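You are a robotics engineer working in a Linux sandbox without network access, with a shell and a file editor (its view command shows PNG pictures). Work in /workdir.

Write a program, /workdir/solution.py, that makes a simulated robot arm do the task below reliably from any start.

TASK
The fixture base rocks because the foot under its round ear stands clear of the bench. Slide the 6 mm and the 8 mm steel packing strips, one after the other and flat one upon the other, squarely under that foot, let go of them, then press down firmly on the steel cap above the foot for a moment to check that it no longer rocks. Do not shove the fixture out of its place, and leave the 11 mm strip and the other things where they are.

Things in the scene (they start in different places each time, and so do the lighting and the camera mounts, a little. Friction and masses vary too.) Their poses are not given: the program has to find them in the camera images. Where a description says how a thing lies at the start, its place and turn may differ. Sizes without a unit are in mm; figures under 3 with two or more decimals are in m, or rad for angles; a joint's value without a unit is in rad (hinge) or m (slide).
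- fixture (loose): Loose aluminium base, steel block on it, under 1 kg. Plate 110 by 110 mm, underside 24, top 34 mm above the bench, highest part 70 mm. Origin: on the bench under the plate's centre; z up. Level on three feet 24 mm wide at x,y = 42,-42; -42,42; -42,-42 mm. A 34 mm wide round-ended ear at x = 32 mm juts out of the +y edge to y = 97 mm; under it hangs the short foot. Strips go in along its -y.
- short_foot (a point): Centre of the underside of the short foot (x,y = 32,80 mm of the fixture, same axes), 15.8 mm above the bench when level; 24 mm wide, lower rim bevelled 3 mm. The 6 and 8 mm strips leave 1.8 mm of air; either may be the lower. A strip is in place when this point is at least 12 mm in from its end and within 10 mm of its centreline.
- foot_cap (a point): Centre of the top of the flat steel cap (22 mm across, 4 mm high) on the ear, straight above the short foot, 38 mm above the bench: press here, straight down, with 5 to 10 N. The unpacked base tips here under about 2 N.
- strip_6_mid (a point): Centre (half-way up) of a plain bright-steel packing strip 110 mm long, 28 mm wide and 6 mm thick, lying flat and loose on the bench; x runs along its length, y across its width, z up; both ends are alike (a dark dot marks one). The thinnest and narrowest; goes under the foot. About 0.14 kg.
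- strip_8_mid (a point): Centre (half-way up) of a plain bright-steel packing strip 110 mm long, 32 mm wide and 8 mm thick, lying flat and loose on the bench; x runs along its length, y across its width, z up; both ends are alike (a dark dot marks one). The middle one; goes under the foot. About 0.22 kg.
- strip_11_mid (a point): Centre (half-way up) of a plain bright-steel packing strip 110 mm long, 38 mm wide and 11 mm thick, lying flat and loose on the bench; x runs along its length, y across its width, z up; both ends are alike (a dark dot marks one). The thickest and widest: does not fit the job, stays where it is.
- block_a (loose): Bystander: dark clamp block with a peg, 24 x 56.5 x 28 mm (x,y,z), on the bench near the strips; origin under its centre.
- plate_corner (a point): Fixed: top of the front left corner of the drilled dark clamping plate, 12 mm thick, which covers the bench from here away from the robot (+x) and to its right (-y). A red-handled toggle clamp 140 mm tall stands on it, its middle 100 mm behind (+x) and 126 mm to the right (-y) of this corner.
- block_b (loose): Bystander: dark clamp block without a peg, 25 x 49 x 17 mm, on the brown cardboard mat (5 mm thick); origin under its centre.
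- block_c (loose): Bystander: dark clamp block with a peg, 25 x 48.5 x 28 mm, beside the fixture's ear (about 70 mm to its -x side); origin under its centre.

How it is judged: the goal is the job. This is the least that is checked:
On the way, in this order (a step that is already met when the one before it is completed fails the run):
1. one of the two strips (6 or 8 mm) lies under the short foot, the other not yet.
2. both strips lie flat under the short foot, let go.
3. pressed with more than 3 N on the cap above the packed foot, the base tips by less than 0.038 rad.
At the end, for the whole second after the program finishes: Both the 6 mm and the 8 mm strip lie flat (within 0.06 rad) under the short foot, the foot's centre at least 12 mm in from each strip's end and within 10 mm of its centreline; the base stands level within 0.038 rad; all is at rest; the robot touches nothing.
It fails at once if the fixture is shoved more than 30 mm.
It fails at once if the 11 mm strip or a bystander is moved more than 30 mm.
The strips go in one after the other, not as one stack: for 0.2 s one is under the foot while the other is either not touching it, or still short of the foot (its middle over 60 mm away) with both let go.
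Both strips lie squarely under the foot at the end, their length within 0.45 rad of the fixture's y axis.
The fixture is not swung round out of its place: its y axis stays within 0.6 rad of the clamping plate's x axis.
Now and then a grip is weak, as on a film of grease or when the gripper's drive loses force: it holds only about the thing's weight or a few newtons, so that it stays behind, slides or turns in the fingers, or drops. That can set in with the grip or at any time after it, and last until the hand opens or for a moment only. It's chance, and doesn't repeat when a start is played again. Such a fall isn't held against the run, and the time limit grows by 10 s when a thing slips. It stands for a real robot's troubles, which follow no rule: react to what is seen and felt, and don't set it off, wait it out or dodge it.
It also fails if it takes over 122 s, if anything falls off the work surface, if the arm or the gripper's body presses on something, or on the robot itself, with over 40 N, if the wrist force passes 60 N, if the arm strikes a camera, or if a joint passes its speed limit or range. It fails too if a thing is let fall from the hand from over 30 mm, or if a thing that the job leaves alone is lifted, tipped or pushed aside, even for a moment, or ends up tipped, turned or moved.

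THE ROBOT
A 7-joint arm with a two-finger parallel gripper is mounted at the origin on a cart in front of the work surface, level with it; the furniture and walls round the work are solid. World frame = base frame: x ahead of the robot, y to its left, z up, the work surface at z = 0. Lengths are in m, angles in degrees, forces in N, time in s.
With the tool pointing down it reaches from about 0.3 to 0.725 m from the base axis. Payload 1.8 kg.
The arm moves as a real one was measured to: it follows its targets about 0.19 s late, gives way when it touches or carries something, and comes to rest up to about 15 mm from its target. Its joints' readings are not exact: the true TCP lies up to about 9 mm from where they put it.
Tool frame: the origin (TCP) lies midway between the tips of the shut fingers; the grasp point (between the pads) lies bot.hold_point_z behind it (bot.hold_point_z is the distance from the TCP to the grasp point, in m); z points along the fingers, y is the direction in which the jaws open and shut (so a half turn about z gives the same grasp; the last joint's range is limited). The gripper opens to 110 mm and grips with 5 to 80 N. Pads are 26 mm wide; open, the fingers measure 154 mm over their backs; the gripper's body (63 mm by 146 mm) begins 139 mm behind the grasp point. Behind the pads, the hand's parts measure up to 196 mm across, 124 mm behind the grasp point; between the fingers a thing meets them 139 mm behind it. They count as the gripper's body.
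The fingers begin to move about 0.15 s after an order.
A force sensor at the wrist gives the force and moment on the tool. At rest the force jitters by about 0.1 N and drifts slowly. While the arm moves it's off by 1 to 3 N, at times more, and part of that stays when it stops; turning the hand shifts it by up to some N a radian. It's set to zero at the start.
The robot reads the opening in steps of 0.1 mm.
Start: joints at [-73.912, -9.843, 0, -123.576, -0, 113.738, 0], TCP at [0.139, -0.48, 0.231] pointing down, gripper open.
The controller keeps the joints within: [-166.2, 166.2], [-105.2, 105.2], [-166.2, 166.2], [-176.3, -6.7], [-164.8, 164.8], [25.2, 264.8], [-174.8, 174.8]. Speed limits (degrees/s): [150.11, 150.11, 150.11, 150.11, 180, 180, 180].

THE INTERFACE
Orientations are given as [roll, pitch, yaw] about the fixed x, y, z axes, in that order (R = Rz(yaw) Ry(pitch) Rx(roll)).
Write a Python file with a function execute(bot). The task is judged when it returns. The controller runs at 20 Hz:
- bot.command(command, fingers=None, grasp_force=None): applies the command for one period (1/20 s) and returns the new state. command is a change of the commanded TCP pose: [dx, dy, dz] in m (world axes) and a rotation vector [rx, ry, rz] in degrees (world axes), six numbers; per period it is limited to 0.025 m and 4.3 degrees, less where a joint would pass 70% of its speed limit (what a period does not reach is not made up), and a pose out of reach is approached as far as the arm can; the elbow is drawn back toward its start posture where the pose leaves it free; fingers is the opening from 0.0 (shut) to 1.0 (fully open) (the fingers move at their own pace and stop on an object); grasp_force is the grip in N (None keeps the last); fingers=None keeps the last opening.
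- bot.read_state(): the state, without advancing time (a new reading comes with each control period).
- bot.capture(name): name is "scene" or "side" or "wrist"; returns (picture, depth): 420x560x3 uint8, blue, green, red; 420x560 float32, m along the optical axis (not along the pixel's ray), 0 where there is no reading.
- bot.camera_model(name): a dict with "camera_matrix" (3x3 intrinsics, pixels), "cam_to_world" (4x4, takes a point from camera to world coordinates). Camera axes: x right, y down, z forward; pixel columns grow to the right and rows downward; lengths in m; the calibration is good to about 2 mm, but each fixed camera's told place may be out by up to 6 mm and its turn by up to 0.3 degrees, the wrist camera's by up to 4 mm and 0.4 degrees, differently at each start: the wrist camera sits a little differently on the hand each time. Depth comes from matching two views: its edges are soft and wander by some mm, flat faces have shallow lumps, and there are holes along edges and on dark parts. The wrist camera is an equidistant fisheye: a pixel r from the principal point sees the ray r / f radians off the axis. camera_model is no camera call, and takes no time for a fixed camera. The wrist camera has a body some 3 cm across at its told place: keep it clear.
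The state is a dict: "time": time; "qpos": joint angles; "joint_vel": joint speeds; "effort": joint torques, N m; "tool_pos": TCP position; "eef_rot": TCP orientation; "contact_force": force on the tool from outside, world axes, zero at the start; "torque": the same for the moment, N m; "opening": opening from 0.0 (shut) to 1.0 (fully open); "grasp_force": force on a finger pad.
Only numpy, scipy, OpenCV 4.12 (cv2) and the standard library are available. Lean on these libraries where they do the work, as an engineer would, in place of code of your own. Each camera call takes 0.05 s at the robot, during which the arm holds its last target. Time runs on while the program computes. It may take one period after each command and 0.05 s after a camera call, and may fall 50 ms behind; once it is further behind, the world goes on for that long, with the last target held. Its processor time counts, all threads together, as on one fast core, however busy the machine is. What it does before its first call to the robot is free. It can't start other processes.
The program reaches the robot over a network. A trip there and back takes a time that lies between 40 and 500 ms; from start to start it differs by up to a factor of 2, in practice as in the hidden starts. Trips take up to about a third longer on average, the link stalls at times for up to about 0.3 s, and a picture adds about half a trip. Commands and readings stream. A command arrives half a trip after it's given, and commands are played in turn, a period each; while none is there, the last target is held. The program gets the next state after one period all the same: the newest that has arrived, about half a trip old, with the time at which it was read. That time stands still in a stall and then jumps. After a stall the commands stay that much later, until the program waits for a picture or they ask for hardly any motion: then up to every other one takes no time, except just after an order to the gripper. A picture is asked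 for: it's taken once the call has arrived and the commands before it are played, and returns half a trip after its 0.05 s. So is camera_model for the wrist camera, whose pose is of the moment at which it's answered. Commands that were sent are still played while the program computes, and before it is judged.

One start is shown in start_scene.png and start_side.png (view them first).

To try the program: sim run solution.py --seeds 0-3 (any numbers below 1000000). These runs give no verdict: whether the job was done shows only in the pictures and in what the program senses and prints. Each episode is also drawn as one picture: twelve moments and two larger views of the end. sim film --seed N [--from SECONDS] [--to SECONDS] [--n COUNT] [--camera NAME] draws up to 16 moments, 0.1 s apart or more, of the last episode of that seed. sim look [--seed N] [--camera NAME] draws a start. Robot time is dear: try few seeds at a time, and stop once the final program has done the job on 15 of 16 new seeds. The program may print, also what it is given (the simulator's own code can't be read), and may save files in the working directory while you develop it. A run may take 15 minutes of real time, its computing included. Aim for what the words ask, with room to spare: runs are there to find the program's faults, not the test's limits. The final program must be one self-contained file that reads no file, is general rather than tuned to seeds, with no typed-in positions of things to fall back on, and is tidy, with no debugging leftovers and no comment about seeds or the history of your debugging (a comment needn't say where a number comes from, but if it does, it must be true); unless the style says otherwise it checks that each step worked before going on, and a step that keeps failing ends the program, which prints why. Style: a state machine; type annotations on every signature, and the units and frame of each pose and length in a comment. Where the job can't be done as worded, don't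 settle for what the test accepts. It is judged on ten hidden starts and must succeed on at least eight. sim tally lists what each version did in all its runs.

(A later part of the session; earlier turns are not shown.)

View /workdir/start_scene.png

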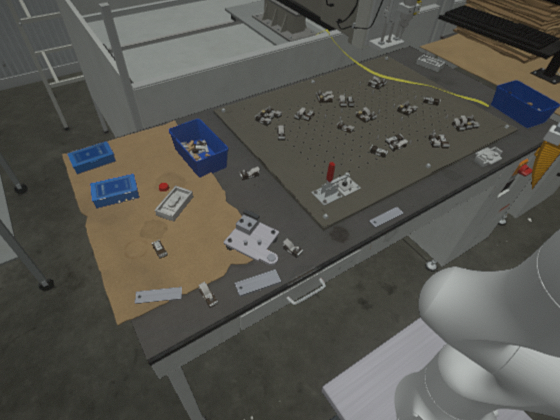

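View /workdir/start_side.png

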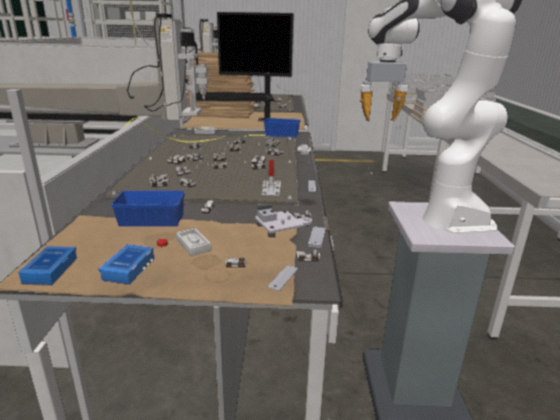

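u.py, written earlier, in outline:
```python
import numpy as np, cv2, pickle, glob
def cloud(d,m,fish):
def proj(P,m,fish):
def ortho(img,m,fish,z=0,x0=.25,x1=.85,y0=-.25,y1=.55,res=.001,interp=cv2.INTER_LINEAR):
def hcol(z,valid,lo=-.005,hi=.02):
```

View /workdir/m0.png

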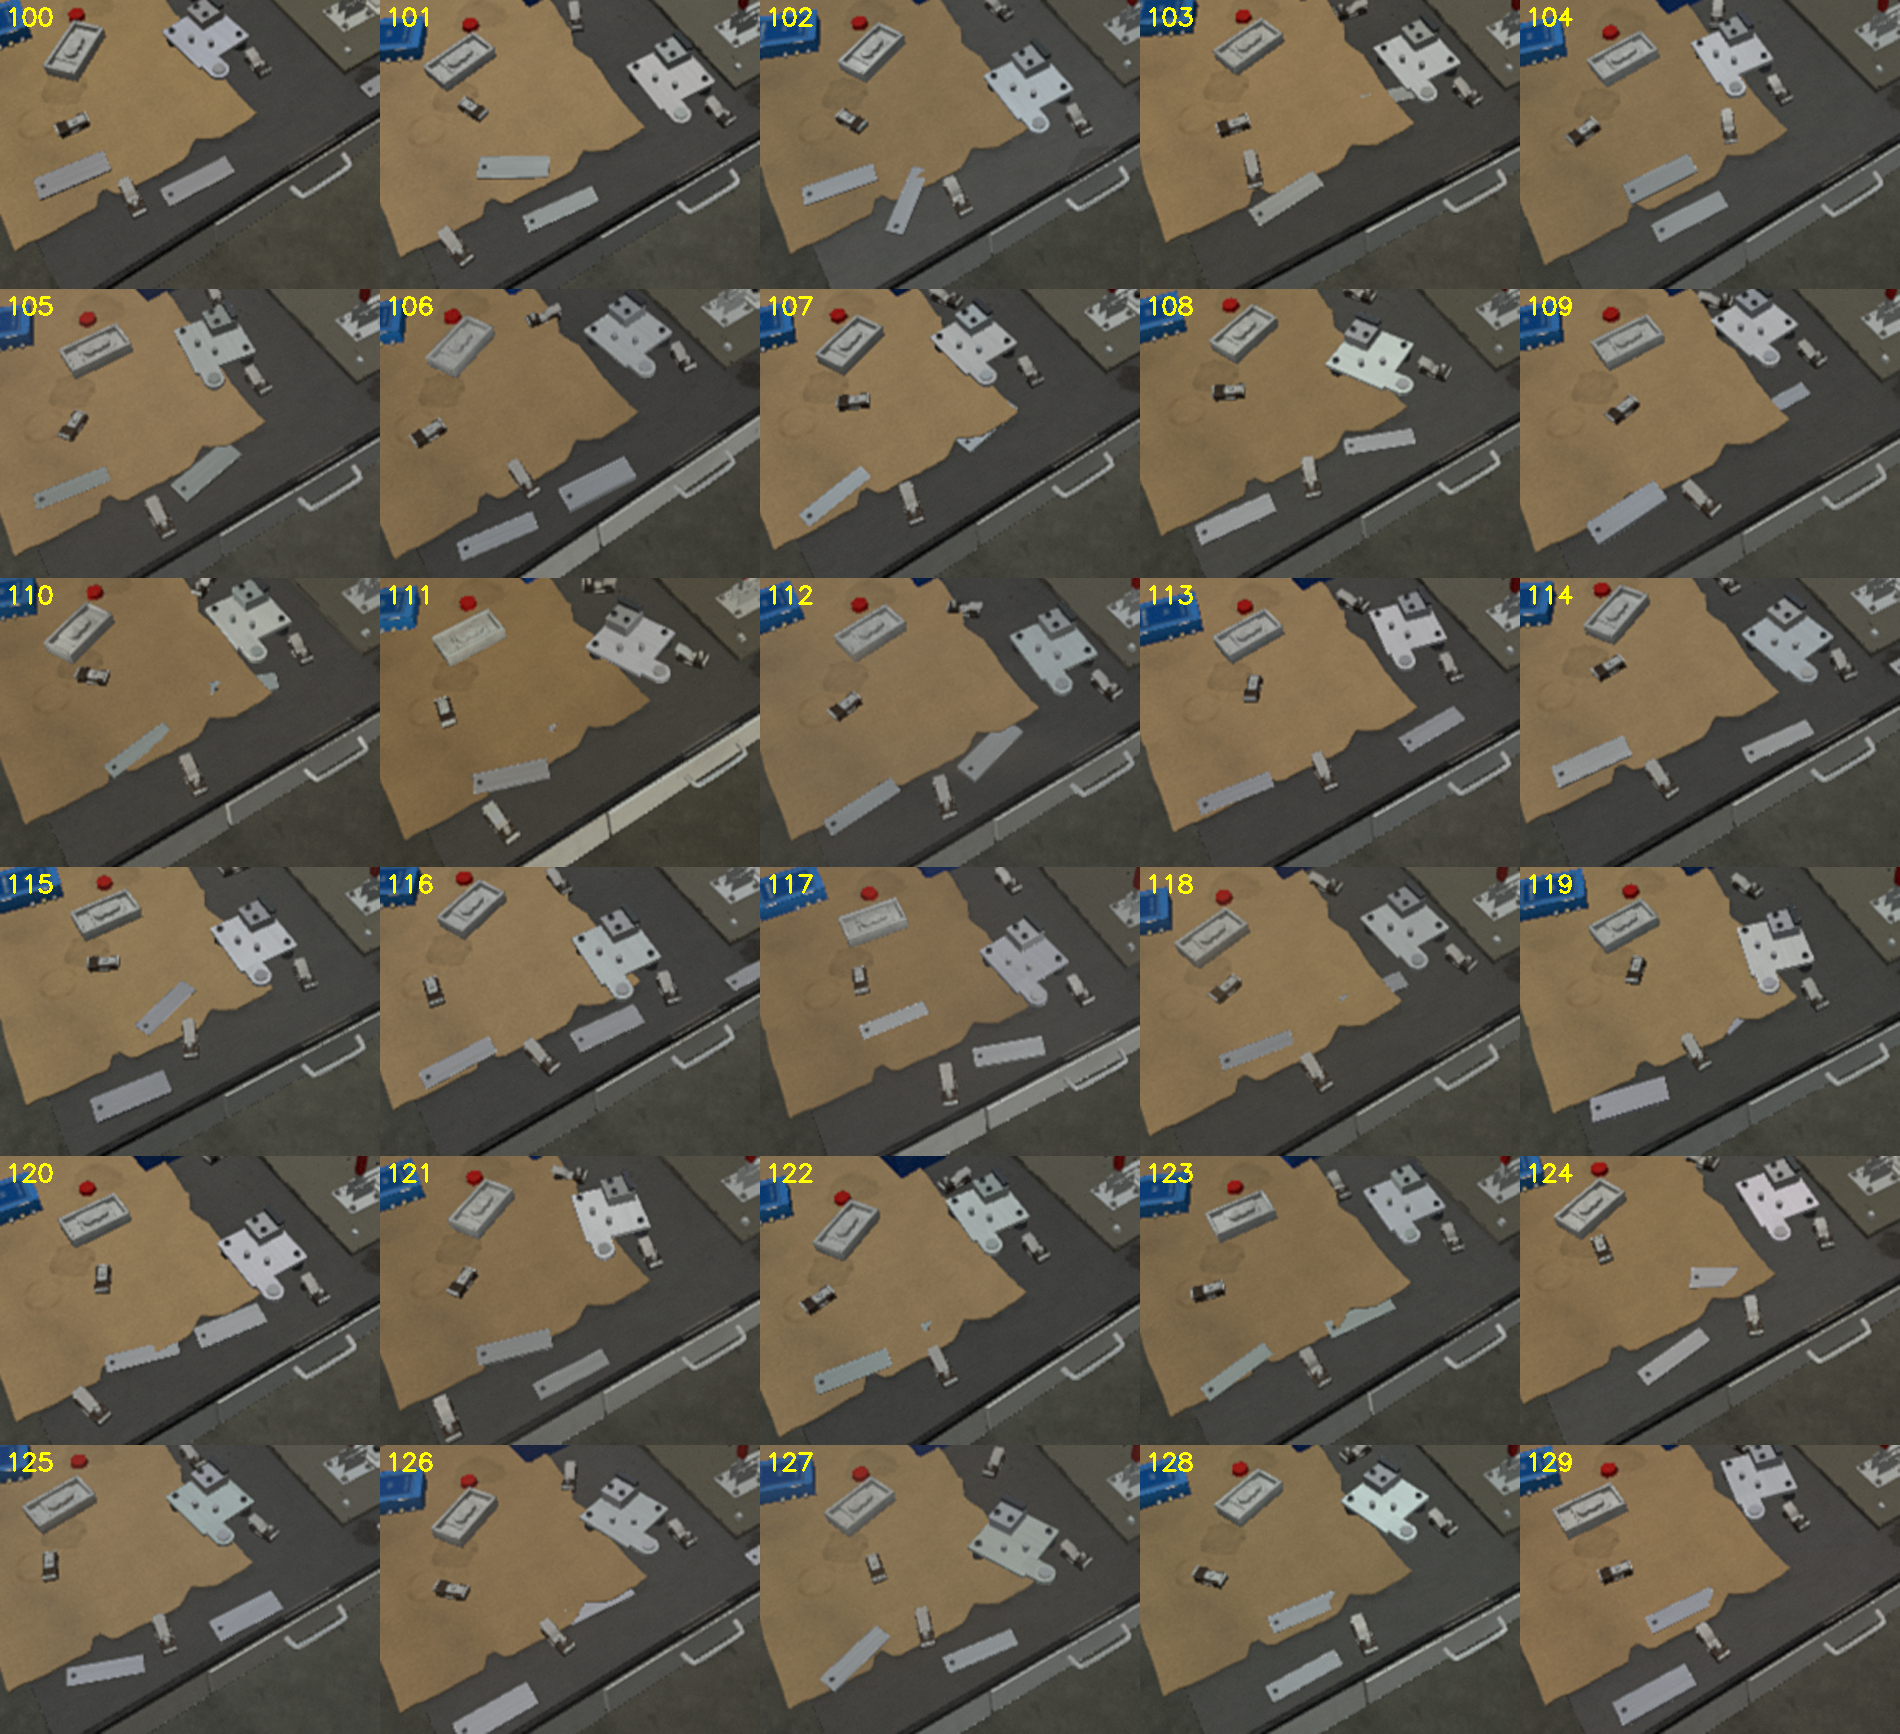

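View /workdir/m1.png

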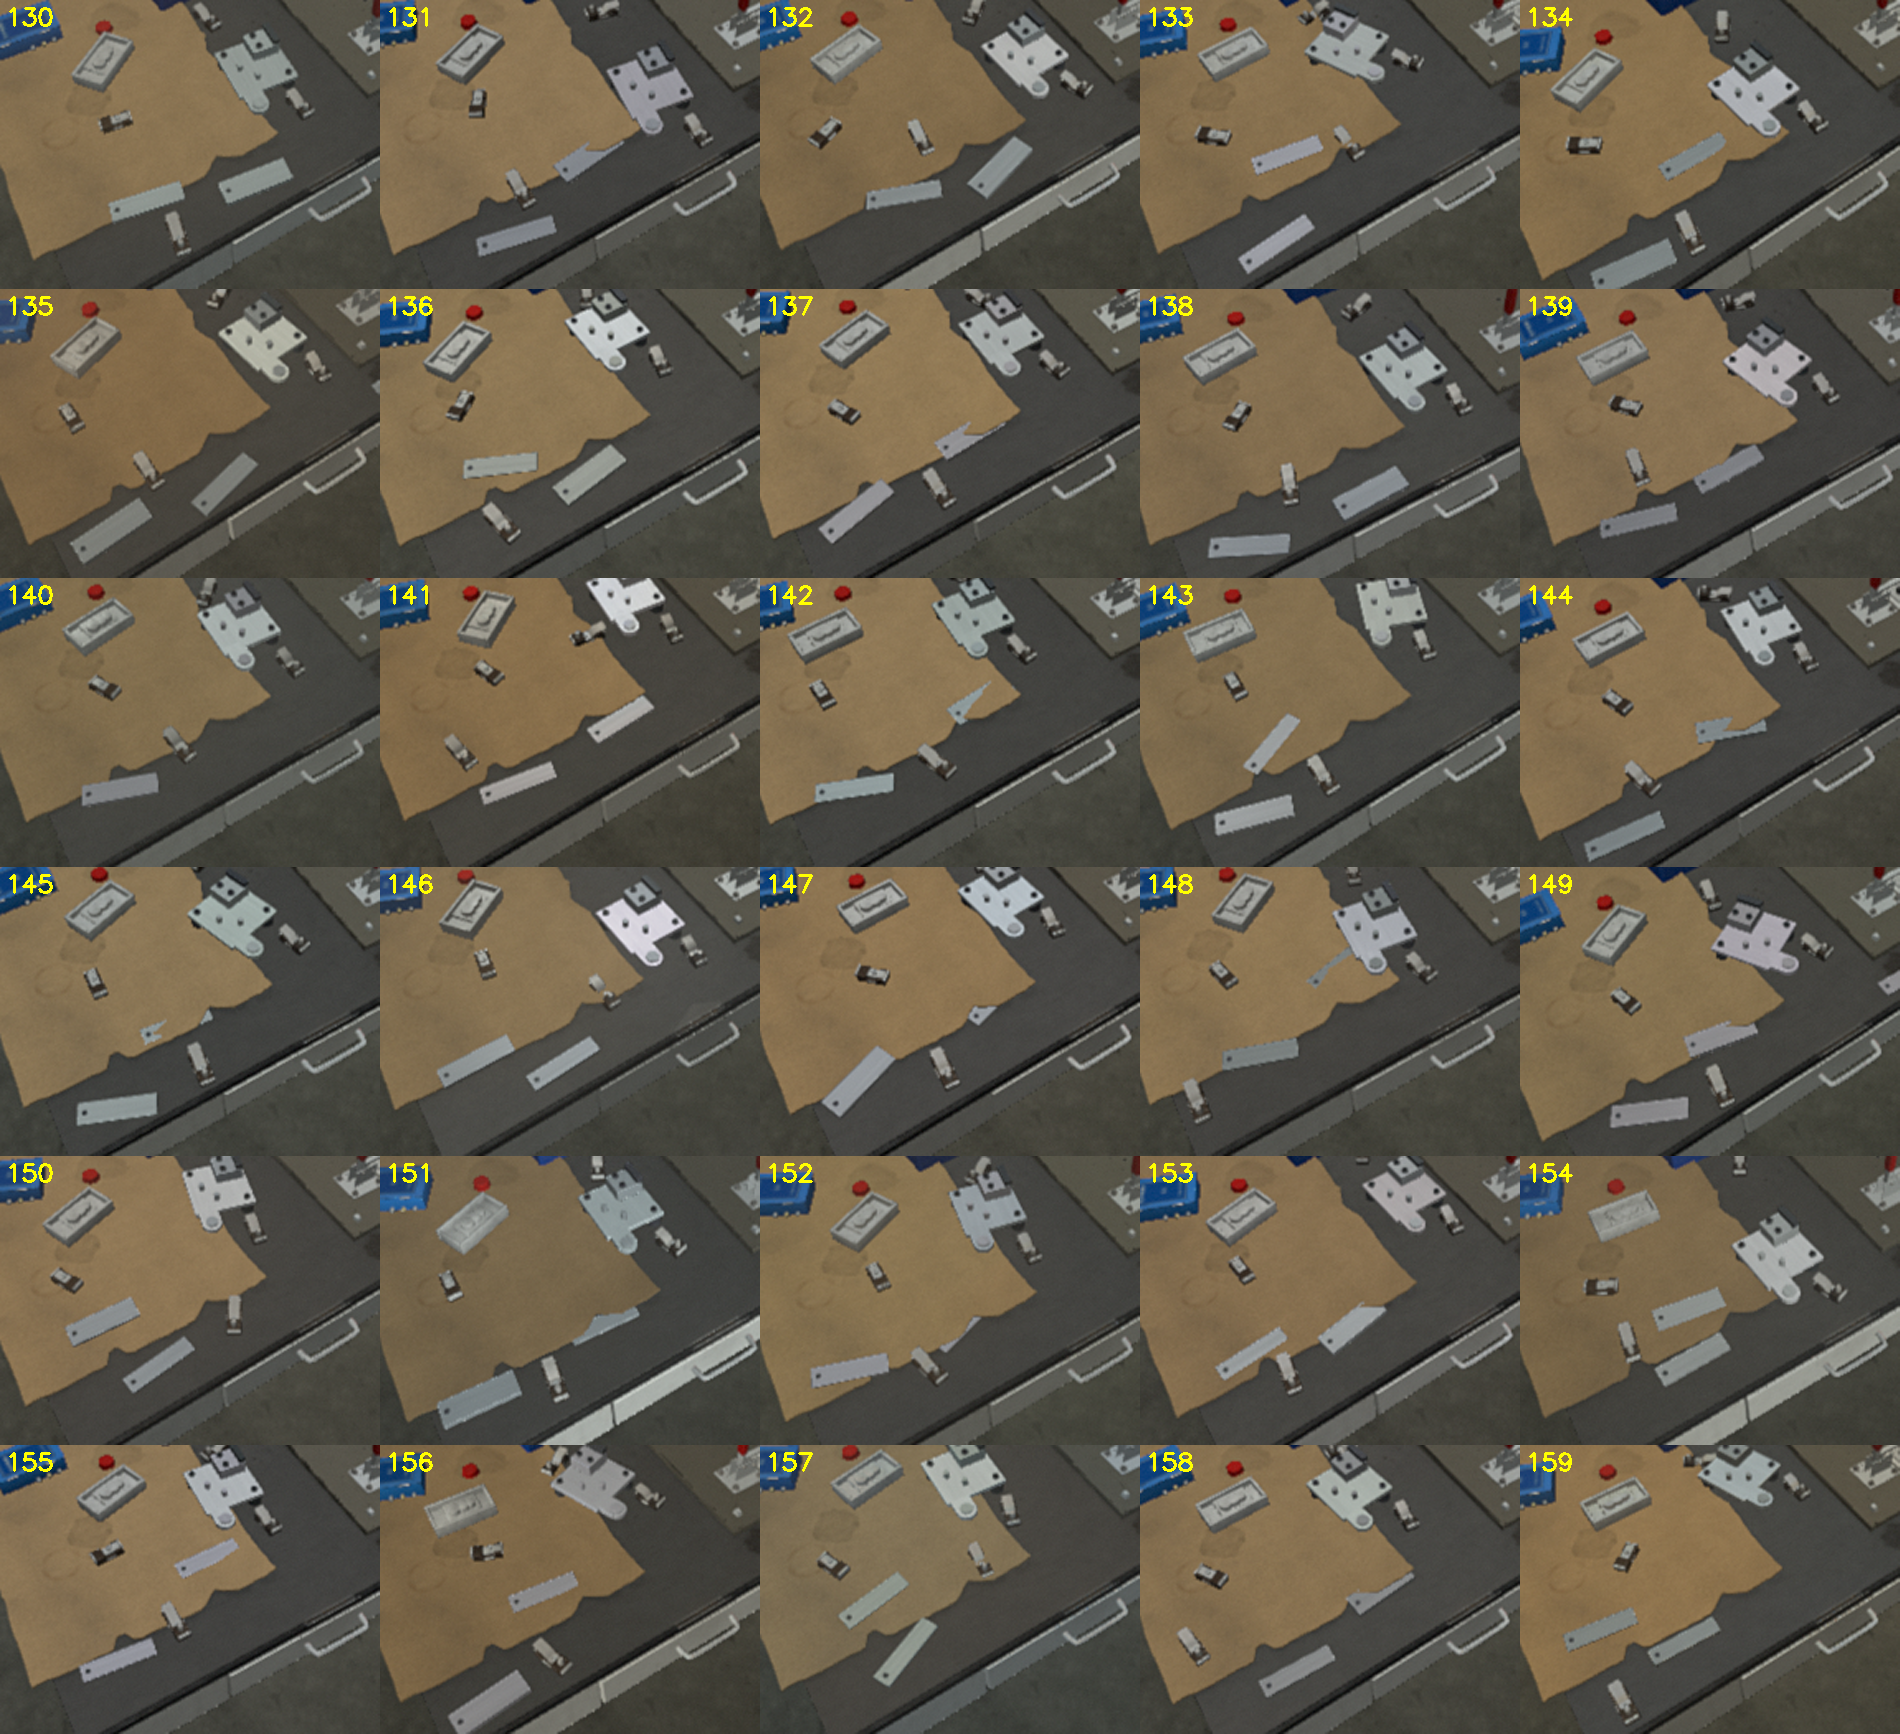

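```bash
cd /workdir; cat > solution.py <<'E'
"""Pack the fixture's short foot with the 6 mm and 8 mm strips, then press on the cap to prove it.

Units: lengths in m, angles in rad, forces in N, time in s, unless a comment says otherwise.
Frames:
  base   the robot's base frame as its joint readings give it (x ahead, y left, z up).
  tool   origin between the fingertips, z along the fingers, y along the jaws' travel.
  local  the plan-view frame of a Pose: first axis along its heading, second to the left of it.
A "height" is measured up from the bench plane that the wrist camera sees.
A "hand pose" is [x, y, z, tilt about x, tilt about y, yaw] of the TCP in the base frame; with no
tilt the fingers point straight down. The "nose" of a strip is the end that goes under the foot.
"""
from __future__ import annotations

from collections import Counter, deque
from dataclasses import dataclass
from enum import Enum, auto
from typing import Any, Callable

import cv2
import numpy as np
from scipy.spatial.transform import Rotation

Array = np.ndarray
DEG = np.pi / 180
MM = 0.001


@dataclass(frozen=True)
class Strip:
    name: str
    width: float  # m
    thickness: float  # m


THIN = Strip("6 mm strip", 0.028, 0.006)
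MIDDLE = Strip("8 mm strip", 0.032, 0.008)
SPARE = Strip("11 mm strip", 0.038, 0.011)

# The parts, m.
STRIP_LENGTH = 0.110
DOT_FROM_MIDDLE = 0.045
DOT_RADIUS = 0.004
PLATE_SIDE = 0.110
PLATE_UNDERSIDE = 0.024  # height
PLATE_TOP = 0.034  # height
CAP_TOP = 0.038  # height
EAR_RADIUS = 0.017
FOOT = np.array([-0.080, 0.032])  # local frame of the plate's centre, heading the way strips go in

# The hand, m, tool frame.
FULL_OPENING = 0.110
PAD_HALF_WIDTH = 0.013  # along x
FINGER_FACE = 0.0115  # x of the fingers' ribbed faces
TIP_THICKNESS = 0.004  # along y
FINGER_TAPER = 0.43  # thickness gained per unit of height above the tip

# The arm.
PERIOD = 0.05  # s
STIFFNESS = 600.0  # N/m, vertical
YAW_LIMIT = 125 * DEG  # keeps the last joint within its range all over the bench
REACH = (0.33, 0.72)  # m from the base axis

# The plan.
SURVEY_X, SURVEY_Z = 0.42, 0.18  # m, base frame: the line along which the TCP surveys the bench
LOOK_HEIGHT = 0.075  # m, fingertips; clears the whole fixture
CARRY_HEIGHT = 0.058  # m, fingertips; clears the blocks and the ear
GRIP_OFFSET = -0.005  # m from the strip's middle toward its nose: keeps the fingers off the ear
STAND_OFF = 0.029  # m from the nose to the foot's centre where a strip is lowered
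DEPTH_IN = 0.024  # m that the nose goes past the foot's centre
NOSE_DOWN = 1.2 * DEG  # a sliding strip rides on its nose, with the fingertips clear
GRIP_FORCE, TOUCH_FORCE, SLIDE_FORCE, PRESS_FORCE = 50.0, 2.5, 1.8, 7.5  # N


class Failure(Exception):
    """The job cannot go on; the message says why."""


class Dropped(Exception):
    """The fingers have closed on nothing while they should be holding a strip."""


# ---------------------------------------------------------------- plan-view geometry

def wrap(angle: float, period: float = 2 * np.pi) -> float:
    return (angle + period / 2) % period - period / 2


def turn(angle: float) -> Array:
    return np.array([[np.cos(angle), -np.sin(angle)], [np.sin(angle), np.cos(angle)]])


@dataclass(frozen=True)
class Pose:
    xy: Array  # m, base frame
    heading: float  # rad from the base x axis

    def to_local(self, points: Array) -> Array:
        return (points - self.xy) @ turn(self.heading)

    def to_base(self, points: Array) -> Array:
        return points @ turn(self.heading).T + self.xy

    def moved(self, along: float, left: float = 0.0, turned: float = 0.0) -> Pose:
        return Pose(self.to_base(np.array([along, left])), wrap(self.heading + turned))


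def strip_distance(local: Array, strip: Strip) -> Array:
    """Distance (m, negative inside) of points in the strip's local frame from its outline."""
    return np.maximum(abs(local[..., 0]) - STRIP_LENGTH / 2, abs(local[..., 1]) - strip.width / 2)


def fixture_distance(local: Array) -> Array:
    """Distance (m, negative inside) of points in the plate's local frame from plate and ear."""
    plate = abs(local).max(axis=-1) - PLATE_SIDE / 2
    along = local[..., 0] - np.clip(local[..., 0], FOOT[0], 0.0)
    return np.minimum(plate, np.hypot(along, local[..., 1] - FOOT[1]) - EAR_RADIUS)


def grid(half_length: float, half_width: float, step: float = MM) -> Array:
    """Points (m) of a centred grid, indexed [along, across, coordinate]."""
    axes = [np.arange(-round(half / step), round(half / step) + 1) * step for half in (half_length, half_width)]
    return np.stack(np.meshgrid(*axes, indexing="ij"), axis=-1)


def finger_thickness(height: Array) -> Array:
    """Thickness (m) of a finger at a height (m) above its tip."""
    return TIP_THICKNESS + FINGER_TAPER * height


# ---------------------------------------------------------------- perception

def grow(mask: Array, pixels: int) -> Array:
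    return cv2.dilate(mask.astype(np.uint8), np.ones((2 * pixels + 1,) * 2, np.uint8)) > 0


def blobs(mask: Array, least: int) -> list[Array]:
    """The connected parts of a mask that have at least so many pixels, largest first."""
    _, labels, stats, _ = cv2.connectedComponentsWithStats(mask.astype(np.uint8))
    areas = stats[1:, cv2.CC_STAT_AREA]
    return [labels == i + 1 for i in np.argsort(-areas)[:12] if areas[i] >= least]


def brownness(picture: Array) -> Array:
    """0 for grey, about 0.2 for cardboard, over 0.4 for the orange fingers."""
    blue, red = picture[..., 0].astype(np.float32), picture[..., 2].astype(np.float32)
    return (red - blue) / (red + blue + 1)


def transform(matrix: Array, points: Array) -> Array:
    return points @ matrix[:3, :3].T.astype(points.dtype) + matrix[:3, 3].astype(points.dtype)


class Lens:
    """A pinhole or equidistant fisheye lens. Points are in m, in the camera's frame."""

    def __init__(self, matrix: Array, shape: tuple[int, int], fisheye: bool) -> None:
        self.focal, self.centre, self.fisheye = matrix[0, 0], matrix[:2, 2], fisheye
        flat = (np.stack(np.indices(shape)[::-1], axis=-1) - self.centre) / self.focal
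        if fisheye:
            angle = np.linalg.norm(flat, axis=-1, keepdims=True) + 1e-9
            flat *= np.tan(angle) / angle
        self.rays = np.dstack([flat, np.ones(shape)]).astype(np.float32)

    def points(self, depth: Array) -> Array:
        return self.rays * depth[..., None]

    def pixels(self, points: Array) -> Array:
        flat = points[..., :2] / points[..., 2:]
        if self.fisheye:
            slope = np.hypot(flat[..., :1], flat[..., 1:]) + 1e-9
            flat = flat * np.arctan(slope) / slope
        return (flat * self.focal + self.centre).astype(np.float32)


@dataclass(frozen=True)
class Sighting:
    pose: Pose  # the middle of a strip (heading toward its dot) or of the plate
    top: float  # m, height of the top face
    seen: float  # share of the top face that shows
    score: float  # mm^2 of evidence for this pose, less that against it


@dataclass(frozen=True)
class Hold:
    """How a strip lies in the fingers, tool frame."""
    nose: float  # m, x of the nose
    below: float  # m, z of the nose's lower edge
    droop: float  # rad, positive with the nose down


class View:
    """One wrist picture, with every pixel's place in the base frame, its height and its material."""

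    def __init__(self, picture: Array, depth: Array, lens: Lens, tool: Array, mount: Array) -> None:
        # tool: tool frame to base frame; mount: camera frame to tool frame (4x4, m).
        self.lens, self.tool, self.camera = lens, tool, tool @ mount
        valid = depth > 0
        self.points = transform(self.camera, lens.points(depth))
        brown = brownness(picture)
        near = valid & (np.linalg.norm(self.points[..., :2] - self.camera[:2, 3], axis=-1) < 0.35)
        self.plane = self._fit_bench(near & (abs(brown) < 0.09) & (abs(self.points[..., 2]) < 0.025))

        raw = (self.points[..., 2] - self.bench_z(self.points[..., :2])).astype(np.float32)
        weight = cv2.GaussianBlur(valid.astype(np.float32), (0, 0), 1.0)
        self.height = cv2.GaussianBlur(np.clip(raw, -0.02, 0.09) * valid, (0, 0), 1.0) / (weight + 1e-6)
        bench = near & (abs(raw) < 0.001)
        brown -= np.median(brown[bench])
        self.light = picture / np.median(picture[bench], axis=0).astype(np.float32)  # bench = 1
        self.known = (weight > 0.3) & ~grow(brown > 0.38, 4)  # has depth and is no finger
        self.mat = self.known & (brown > 0.09) & (self.light[..., 2] > 1.3)
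        self.grey = self.known & (brown < 0.09)
        self.bright = self.grey & (self.light[..., 0] > 1.3)
        self.solid = self.known & valid & ~grow(self.mat, 2) & (self.height > 0.004) & (raw < 0.075)

    def _fit_bench(self, candidates: Array) -> Array:
        """Coefficients of z = a x + b y + c (m, base frame) of the lowest broad grey surface."""
        points = self.points[candidates][::7].astype(float)
        if len(points) < 200:
            raise Failure("the wrist camera sees no bare bench")
        design = np.c_[points[:, :2], np.ones(len(points))]
        plane = np.array([0.0, 0.0, np.percentile(points[:, 2], 20)])
        for band in (0.005, 0.004, 0.003, 0.003, 0.002, 0.002, 0.002):
            inliers = abs(points[:, 2] - design @ plane) < band
            plane = np.linalg.lstsq(design[inliers], points[inliers, 2], rcond=None)[0]
        return plane

    def bench_z(self, xy: Array) -> Array:
        return xy @ self.plane[:2] + self.plane[2]

    def sample(self, image: Array, points: Array) -> Array:
        """The image's values where a 2-D array of points (m, base frame) appears in it."""
        pixels = self.lens.pixels(transform(np.linalg.inv(self.camera), points))
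        return cv2.remap(image.astype(np.float32), pixels, None, cv2.INTER_LINEAR)

    def obstacles(self) -> Array:
        """Rows of [x, y, height] (m, base frame) for all that stands on the bench, mat aside."""
        return np.c_[self.points[self.solid][:, :2], self.height[self.solid]]

    def match(self, outline: Callable[[Array], Array], size: tuple[float, float], top: float, underside: float,
              around: Array, search: tuple[float, float], headings: Array, prior: Callable[[Pose], float],
              dotted: bool) -> Sighting:
        """Fit a flat bright face, which may be partly covered, at the heights top and underside (m).

        outline gives the distance from the face's edge in its local frame and size its half extents.
        Its centre is sought within search (m; along, across) of around (m, base frame). Bright pixels
        at the face's level count for a pose, most along its edges; lower surfaces count against it;
        whatever is higher could hide the face and counts for nothing. prior is a cost in mm^2.
        """
        level = (self.height > (top + underside) / 2) & (self.height < top + 0.004)
        face = self.bright & level
        dot = self.grey & level & ~self.bright & grow(face, 4) & (self.height > top - 0.0015)
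        lower = np.clip((top - self.height - 0.0002) / 0.0008, 0, 1) * (self.known & ~face & ~(self.grey & level))
        radius = np.hypot(size[0] + search[0], size[1] + search[1]) + 0.004
        plan = around + grid(radius, radius)
        evidence = self.sample(np.dstack([face, lower, dot]), np.dstack([plan, self.bench_z(plan) + top]))

        local = grid(size[0] + 0.004, size[1] + 0.004)
        distance = outline(local)
        inside = np.clip(0.5 - distance / MM, 0, 1)
        rim = -np.clip(distance / MM, -1, 1) * np.clip(3 - abs(distance) / MM, 0, 1)
        spot = np.linalg.norm(local - [DOT_FROM_MIDDLE, 0], axis=-1) < DOT_RADIUS
        kernel = np.dstack([inside + rim, -0.6 * inside, 3.0 * spot * dotted]).astype(np.float32)
        margin = np.round(np.array(search) / MM).astype(int)
        shape = np.array(kernel.shape[:2]) + 2 * margin

        def best_at(heading: float) -> Sighting:
            rotation = turn(-heading)  # acts on (column, row) pairs
            shift = (len(evidence) - 1) / 2 - rotation @ (shape[::-1] - 1) / 2
            patch = cv2.warpAffine(evidence, np.c_[rotation, shift], (int(shape[1]), int(shape[0])),
                                   flags=cv2.INTER_LINEAR | cv2.WARP_INVERSE_MAP)
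            scores = cv2.matchTemplate(patch, kernel, cv2.TM_CCORR)
            scores -= 2e4 * (grid(*search) ** 2).sum(axis=-1) * (search[0] < size[0])
            row, column = np.unravel_index(scores.argmax(), scores.shape)
            pose = Pose(around, heading).moved(*(np.array([row, column]) - margin) * MM)
            shown = patch[row:row + inside.shape[0], column:column + inside.shape[1], 0]
            return Sighting(pose, top, float((shown * inside).sum() / inside.sum()),
                            float(scores[row, column]) - prior(pose))

        coarse = max(map(best_at, headings), key=lambda found: found.score)
        return max(map(best_at, coarse.pose.heading + np.arange(-2.5, 2.6, 0.5) * DEG), key=lambda found: found.score)

    def find_fixture(self, around: Array, headings: Array) -> Sighting:
        """The plate's centre, sought near around (m, base frame); its heading is the way strips go in."""
        return self.match(fixture_distance, (EAR_RADIUS - FOOT[0], PLATE_SIDE / 2), PLATE_TOP + 0.001,
                          PLATE_UNDERSIDE, around, (0.03, 0.03), headings, lambda pose: 0.0, False)

    def refind_strip(self, strip: Strip, expected: Pose, top: float, slack: float) -> Sighting:
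        """A strip within slack (m) of where it is expected, with its top at a height (m)."""
        def prior(pose: Pose) -> float:
            return (wrap(pose.heading - expected.heading, np.pi) / (5 * DEG)) ** 2

        turns = np.arange(-20, 21, 4) * DEG
        return self.match(lambda local: strip_distance(local, strip), (STRIP_LENGTH / 2, strip.width / 2), top,
                          top - strip.thickness, expected.xy, (slack, 0.018),
                          expected.heading + np.r_[turns, turns + np.pi], prior, True)

    def find_strip(self, strip: Strip, support: float, likely_heading: float | None) -> Sighting | None:
        """A strip anywhere in reach that lies flat at the height support (m), however little of it shows."""
        def prior(pose: Pose) -> float:
            return 0.0 if likely_heading is None else (wrap(pose.heading - likely_heading) / (15 * DEG)) ** 2

        top = support + strip.thickness
        radius = np.linalg.norm(self.points[..., :2], axis=-1)
        tall = grow(self.solid & (self.height > top + 0.005), 5)
        faces = self.bright & (abs(self.height - top) < 0.0025) & ~tall & (radius > REACH[0]) & (radius < REACH[1])
        found = []
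        for blob in blobs(faces, 12):
            if abs(np.percentile(self.height[blob], 60) - top) < 0.001 and len(found) < 2:
                size = (STRIP_LENGTH / 2, strip.width / 2)
                found.append(self.match(lambda local: strip_distance(local, strip), size, top, support,
                                        self.points[blob][:, :2].mean(axis=0).astype(float), size,
                                        np.arange(0, 360, 5) * DEG, prior, True))
        return max((each for each in found if each.score > 30), key=lambda each: each.score, default=None)

    def find_hold(self, strip: Strip) -> Hold | None:
        """The strip in the lifted hand, or None if nothing flat lies between the fingers."""
        points = transform(np.linalg.inv(self.tool), self.points[self.bright].astype(float))
        x, z = points[(abs(points[:, 1]) < strip.width / 2 - 0.005) & (abs(points[:, 2]) < 0.035)][:, ::2].T
        on_strip = (abs(x) < 0.022) & (abs(z + strip.thickness) < 0.012)
        for band in (0.004, 0.003, 0.002, 0.0015):
            if on_strip.sum() < 150:
                return None
            line = np.polyfit(x[on_strip], z[on_strip], 1)
            on_strip = (abs(z - np.polyval(line, x)) < band) & (abs(x) < STRIP_LENGTH)
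        ahead = grid(0.055, 0.006, MM / 2) + [0.060, 0.0]
        ray = transform(self.tool, np.dstack([ahead, np.polyval(line, ahead[..., 0])]))
        gap = ray[..., 2] - self.bench_z(ray[..., :2]) - self.sample(self.height, ray)
        end = int(np.argmax(np.median(gap, axis=1) > 0.012))
        step = -np.gradient(self.sample(self.light[..., 0], ray).mean(axis=1))
        first = max(end - 12, 0)
        if step[first:end + 12].max() > 0.04:  # where the end shows in colour, that is sharper than depth
            end = first + int(step[first:end + 12].argmax())
        nose = float(ahead[end, 0, 0])
        return Hold(nose, float(np.polyval(line, nose)) + strip.thickness, float(np.arctan(line[0])))


def locate_fixture_roughly(picture: Array, depth: Array, model: dict[str, Any]) -> Array | None:
    """Middle (m, base frame) of the largest grey face at the plate's height in a fixed camera's picture."""
    lens = Lens(np.array(model["camera_matrix"]), depth.shape, fisheye=False)
    points = transform(np.array(model["cam_to_world"]), lens.points(depth))
    radius = np.linalg.norm(points[..., :2], axis=-1)
    face = ((depth > 0) & (abs(points[..., 2] - PLATE_TOP) < 0.012) & (abs(brownness(picture)) < 0.1)
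            & (radius > REACH[0]) & (radius < REACH[1] + PLATE_SIDE))
    found = blobs(cv2.morphologyEx(face.astype(np.uint8), cv2.MORPH_OPEN, np.ones((3, 3), np.uint8)), 200)
    return points[found[0]][:, :2].mean(axis=0).astype(float) if found else None


def mount_error(picture: Array, points: Array) -> Array:
    """How far (m, tool frame) the wide-open fingers appear from where they are; points are in that frame."""
    fingers = cv2.erode((brownness(picture) > 0.38).astype(np.uint8), np.ones((3, 3), np.uint8)) > 0
    x, y, _ = points[fingers & (points[..., 2] > -0.06) & (points[..., 2] < -0.01)].T
    inner = [np.median(y[(x < 0.004) & (side * y > 0)]) for side in (1, -1)]
    face = np.percentile(x[abs(y - np.mean(inner)) > FULL_OPENING / 2 + 0.003], 75)
    return np.clip(np.nan_to_num([face - FINGER_FACE, np.mean(inner), 0.0]), -0.007, 0.007)
E
cat > t1.py <<'E'
from u import *
import time,sys
from solution import *
np.set_printoptions(precision=1,suppress=True,linewidth=200)
S=[2,5,9,16,21,33,35,26,4,15,17,29]
def toolT(s):
    T=np.eye(4);T[:3,:3]=Rotation.from_euler('xyz',s['eef_rot'],degrees=True).as_matrix();T[:3,3]=s['tool_pos'];return T
def draw(im,v,pts,top,c):
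    P=np.c_[pts,v.bench_z(pts)+top];px=v.lens.pixels(transform(np.linalg.inv(v.camera),P))
    cv2.polylines(im,[(px*16).astype(np.int32)],True,c,1,cv2.LINE_AA,4)
def rect(st): return np.array([[-1,-1],[1,-1],[1,0],[1.1,0],[1,0],[1,1],[-1,1]])*[.055,st.width/2]
FX=np.array([[55,55],[55,-55],[-55,-55],[-55,15],[-80,15],[-92,20],[-97,32],[-92,44],[-80,49],[-55,49],[-55,55]])*1e-3
if __name__=='__main__':
  ims=[]
  for s in S:
    sc,caps=pickle.load(open(f'd/seed{s}.pkl','rb'));F=locate_fixture_roughly(*sc);print(s,F*1e3)
    for k in range(3):
        p,d,m,s0,s1=caps[k];lens=Lens(m['camera_matrix'],d.shape,True);T=toolT(s1);M=np.linalg.inv(T)@m['cam_to_world']
        if k==0:print(' mount',mount_error(p,transform(M,lens.points(d)))*1e3)
        t=time.process_time();v=View(p,d,lens,T,M);t1=time.process_time();im=p.copy()
        f=v.find_fixture(F,np.arange(0,360,5)*DEG);t2=time.process_time();draw(im,v,f.pose.to_base(FX),.034,(0,0,255))
        o='  %d fx %s %.1f %.2f|'%(k,f.pose.to_base(FOOT)*1e3,f.pose.heading/DEG,f.seen)
        for st in (THIN,MIDDLE,SPARE):
            g=v.find_strip(st,0,None)
            if g: draw(im,v,g.pose.to_base(rect(st)),g.top,(0,255,0));o+=' %s %s %.1f %.2f %d|'%(st.name[:2],g.pose.xy*1e3,g.pose.heading/DEG,g.seen,g.score)
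        print(o,'t %.2f %.2f %.2f'%(t1-t,t2-t1,time.process_time()-t2))
        if k==1: ims.append(cv2.resize(im[30:250,110:510],None,fx=1.6,fy=1.6))
  cv2.imwrite('a.png',np.vstack([np.hstack(ims[i:i+3]) for i in range(0,12,3)]))
E
OMP_NUM_THREADS=1 OPENBLAS_NUM_THREADS=1 python3 t1.py
```

View /workdir/a.png

```text
2 [637.7  53.1]
 mount [-2.3  0.1  0. ]
  0 fx [579.1  76.4] -7.0 0.54| 6  [553.5 164.5] 106.5 0.16 633| 8  [462.8 278.4] 56.0 0.97 3829| 11 [ 428.2 -232. ] 100.5 0.97 4570| t 0.04 2.28 6.05
  1 fx [588.5  82.4] -6.0 0.43| 6  [564.5 166.6] 106.0 0.15 615| 8  [474.4 281.2] 56.0 0.96 3838| 11 [ 438.6 -225.5] 100.5 0.57 2652| t 0.04 2.27 5.44
  2 fx [588.3  82. ] -5.5 0.42| 6  [563.7 165.3] 107.0 0.13 592| 8  [473.2 280.3] 55.5 0.96 3891| 11 [ 438.3 -227.1] 99.5 0.15 751| t 0.03 2.10 5.68
5 [635.4  66.5]
 mount [3.3 0.4 0. ]
  0 fx [580.9  89.3] -4.0 0.54| 6  [444.9 301.6] 102.5 0.96 3359| 8  [ 441.4 -212.8] 89.0 0.97 3897| 11 [477.6 158.2] 72.5 0.97 4563| t 0.03 1.97 5.36
  1 fx [585.4  92.5] 0.0 0.37| 6  [456.1 305.2] 102.5 0.96 3419| 8  [ 451.4 -209.5] 89.0 0.74 2959| 11 [489.2 161. ] 73.0 0.97 4609| t 0.03 2.13 5.78
  2 fx [586.1  92.8] -1.5 0.38| 6  [454.9 303.2] 102.5 0.93 3284| 8  [ 450.2 -210.2] 87.5 0.31 1304| 11 [487.6 160.2] 73.0 0.97 4588| t 0.04 1.98 5.73
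9 [658.   26.9]
 mount [0.8 1.2 0. ]
  0 fx [599.3  40.3] 2.5 0.31| 6  [512.5 230. ] 114.5 0.17 660| 8  [ 433.  -307.7] 99.0 0.96 3849| 11 [425.1 368.6] 111.5 0.38 1767| t 0.03 2.19 5.38
  1 fx [605.2  46.6] 7.0 0.25| 6  [524.2 234.3] 114.0 0.17 718| 11 [438.5 374.8] 110.0 0.97 4572| t 0.03 1.90 4.00
  2 fx [605.5  46.1] 6.5 0.25| 6  [522.7 232.7] 113.5 0.17 712| 11 [437.3 373.3] 110.5 0.97 4583| t 0.03 1.95 4.01
16 [602.   48.4]
 mount [-1.8 -1.2  0. ]
  0 fx [534.8  46.8] 16.0 0.70| 6  [ 436.1 -209.7] 95.5 0.96 3417| 8  [503.5 138.6] 95.5 0.15 672| 11 [489.2 371.2] 95.5 0.27 1280| t 0.04 2.11 5.05
  1 fx [546.2  53.7] 16.5 0.62| 6  [ 446.3 -206.6] 95.0 0.75 2668| 8  [515.2 141. ] 96.5 0.16 736| 11 [501.2 376. ] 96.0 0.98 4623| t 0.04 2.08 5.81
  2 fx [545.5  52.5] 16.5 0.63| 6  [ 445.8 -207.2] 94.0 0.33 1237| 8  [479.9 320.1] -131.0 0.42 742| 11 [500.8 375.2] 96.0 0.97 4605| t 0.04 1.73 6.27
21 [673.9  55.1]
 mount [ 1.7 -0.3  0. ]
  0 fx [611.3  69.5] 8.0 0.26| 6  [495.9 272.4] 90.0 0.63 2257| 8  [521.3  92.6] 83.0 0.35 1387| 11 [ 437.8 -268.7] 76.5 0.98 4605| t 0.03 1.76 5.43
  1 fx [619.6  75. ] 10.0 0.10| 6  [508.5 276.1] 90.0 0.64 2403| 8  [534.1  97.4] 82.0 0.27 1074| 11 [ 447.8 -263.7] 73.5 0.15 787| t 0.04 2.08 5.36
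  2 fx [620.1  74.9] 9.0 0.10| 6  [507.7 274.8] 90.0 0.63 2365| 8  [533.2  96.5] -96.5 0.27 1077| 11 [525.   99.1] 90.0 0.22 789| t 0.03 2.04 6.62
33 [686.    9.3]
 mount [ 4.5 -0.4  0. ]
  0 fx [635.   36.3] 0.0 0.09| 6  [495.6 229.9] -12.5 0.13 430| 8  [ 434.7 -254.9] 90.0 0.96 3826| 11 [475.1 366.7] -99.0 0.32 1478| t 0.04 1.78 4.22
  1 fx [725.9 -43.3] 129.0 0.05| 6  [545.9 180.8] 90.0 0.06 303| 8  [ 444.1 -250.7] 90.0 0.36 1455| 11 [486.5 372.3] 80.0 0.97 4517| t 0.02 1.57 4.28
  2 fx [728.4 -42.6] 131.0 0.05| 6  [545.4 179.2] 90.0 0.06 298| 11 [485.6 370.7] 80.0 0.98 4647| t 0.03 1.51 3.11
35 [525.2  85.5]
 mount [-1.7  0.1  0. ]
  0 fx [455.9  90.1] 19.0 0.70| 6  [510.  187.7] -93.0 0.05 187| 8  [424.8 314.2] 67.0 0.93 3702| 11 [ 434.2 -254.3] 86.5 0.97 4541| t 0.02 1.59 7.42
  1 fx [468.8  98.1] 17.5 0.73| 6  [521.8 191.3] 85.0 0.07 293| 8  [438.4 317.9] 67.0 0.96 3859| 11 [ 445.4 -249.4] 85.5 0.38 1788| t 0.03 1.77 6.09
  2 fx [469.4  96.2] 17.5 0.72| 6  [522.2 189.3] -94.5 0.06 232| 8  [438.7 315.8] 67.0 0.60 2451| 11 [454.4 322.9] -2.5 0.35 843| t 0.03 1.84 7.81
26 [603.3  43.2]
 mount [-2.9 -1.4  0. ]
  0 fx [543.5  69.3] -8.5 0.67| 6  [510.8 307.6] -113.0 0.81 2765| 8  [ 434.9 -293.1] 84.5 0.97 3861| 11 [510.8 169.7] 98.0 0.68 3198| t 0.04 2.27 6.06
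  1 fx [553.6  74.4] -9.0 0.62| 6  [522.4 312.7] 67.5 0.90 3194| 8  [ 442.1 -289.3] -97.5 0.03 133| 11 [521.2 171.9] 98.0 0.67 3223| t 0.04 2.15 5.48
  2 fx [554.4  73.2] -9.0 0.61| 6  [521.7 310.8] 67.5 0.90 3247| 11 [521.3 170. ] 97.5 0.66 3172| t 0.04 1.98 5.30
4 [533.   80.2]
 mount [ 1.4 -0.5  0. ]
  0 fx [474.4  92.1] 6.0 0.70| 6  [479.2 268.7] 86.0 0.90 3130| 8  [550.4 352.3] 81.5 0.46 1778| 11 [ 433.2 -220.3] 81.0 0.95 4410| t 0.04 1.86 5.67
  1 fx [481.4 100.6] 4.0 0.72| 6  [493.  273.5] 87.0 0.88 3113| 8  [563.8 358.8] 81.5 0.98 3956| 11 [ 445.  -215.2] 80.0 0.69 3233| t 0.03 2.17 4.96
  2 fx [481.2  97.7] 5.0 0.72| 6  [492.3 270.9] 87.5 0.86 3092| 8  [563.3 356.5] 81.5 0.98 3999| 11 [ 443.9 -216.2] 79.5 0.23 1168| t 0.04 1.82 5.34
15 [516.1 108.4]
 mount [ 0.7 -4.3  0. ]
  0 fx [452.1 117.7] 13.5 0.68| 6  [452.2 339.5] 114.0 0.66 2283| 8  [ 430.6 -204.6] 105.5 0.96 3803| 11 [549.2 278. ] 114.5 0.99 4520| t 0.04 2.02 5.38
  1 fx [461.3 123.4] 13.0 0.72| 6  [463.8 345.2] 113.0 0.96 3437| 8  [ 441.7 -199.2] 106.0 0.81 3196| 11 [561.4 282.5] 114.5 0.99 4629| t 0.03 2.15 5.50
  2 fx [461.5 122.5] 13.0 0.71| 6  [463.8 343.5] 113.0 0.97 3469| 8  [ 442.2 -199.7] 106.0 0.41 1674| 11 [561.2 281.1] 114.5 0.98 4647| t 0.04 1.95 7.02
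17 [613.  27.]
 mount [ 2.8 -1.   0. ]
  0 fx [551.1  20.6] 17.0 0.63| 6  [ 420.1 -174.8] 93.5 0.94 3334| 8  [509.5 283.9] 67.0 0.97 3888| 11 [423.3 177.6] 90.0 0.95 4426| t 0.03 2.25 4.49
  1 fx [560.1  27.7] 18.0 0.57| 6  [ 430.4 -169.6] 93.5 0.94 3312| 8  [520.7 288. ] 67.0 0.97 3949| 11 [432.9 183.7] 90.0 0.96 4528| t 0.04 2.23 5.51
  2 fx [560.1  27.2] 18.5 0.57| 6  [ 429.3 -170.3] 93.0 0.66 2392| 8  [519.3 287.5] 67.0 0.96 3933| 11 [432.9 182.1] 90.0 0.98 4673| t 0.03 2.01 5.71
29 [618.7  34.2]
 mount [-1.6 -0.3  0. ]
  0 fx [543.7  41.1] 16.5 0.68| 6  [558.  299.8] 105.5 0.91 3145| 8  [430.  340.4] -79.0 0.66 2562| 11 [ 434.1 -214. ] 84.5 0.96 4405| t 0.03 1.96 5.38
  1 fx [557.6  48.4] 17.5 0.57| 6  [572.7 305. ] 104.5 0.98 3523| 8  [444.  346.2] 101.5 0.96 3842| 11 [ 445.5 -208.6] 84.5 0.70 3218| t 0.03 1.95 5.31
  2 fx [556.4  46.5] 17.0 0.58| 6  [571.9 303.4] 105.0 0.97 3521| 8  [444.1 343.8] 102.0 0.96 3860| 11 [ 445.4 -210.7] 83.5 0.24 1198| t 0.03 1.92 4.77
```

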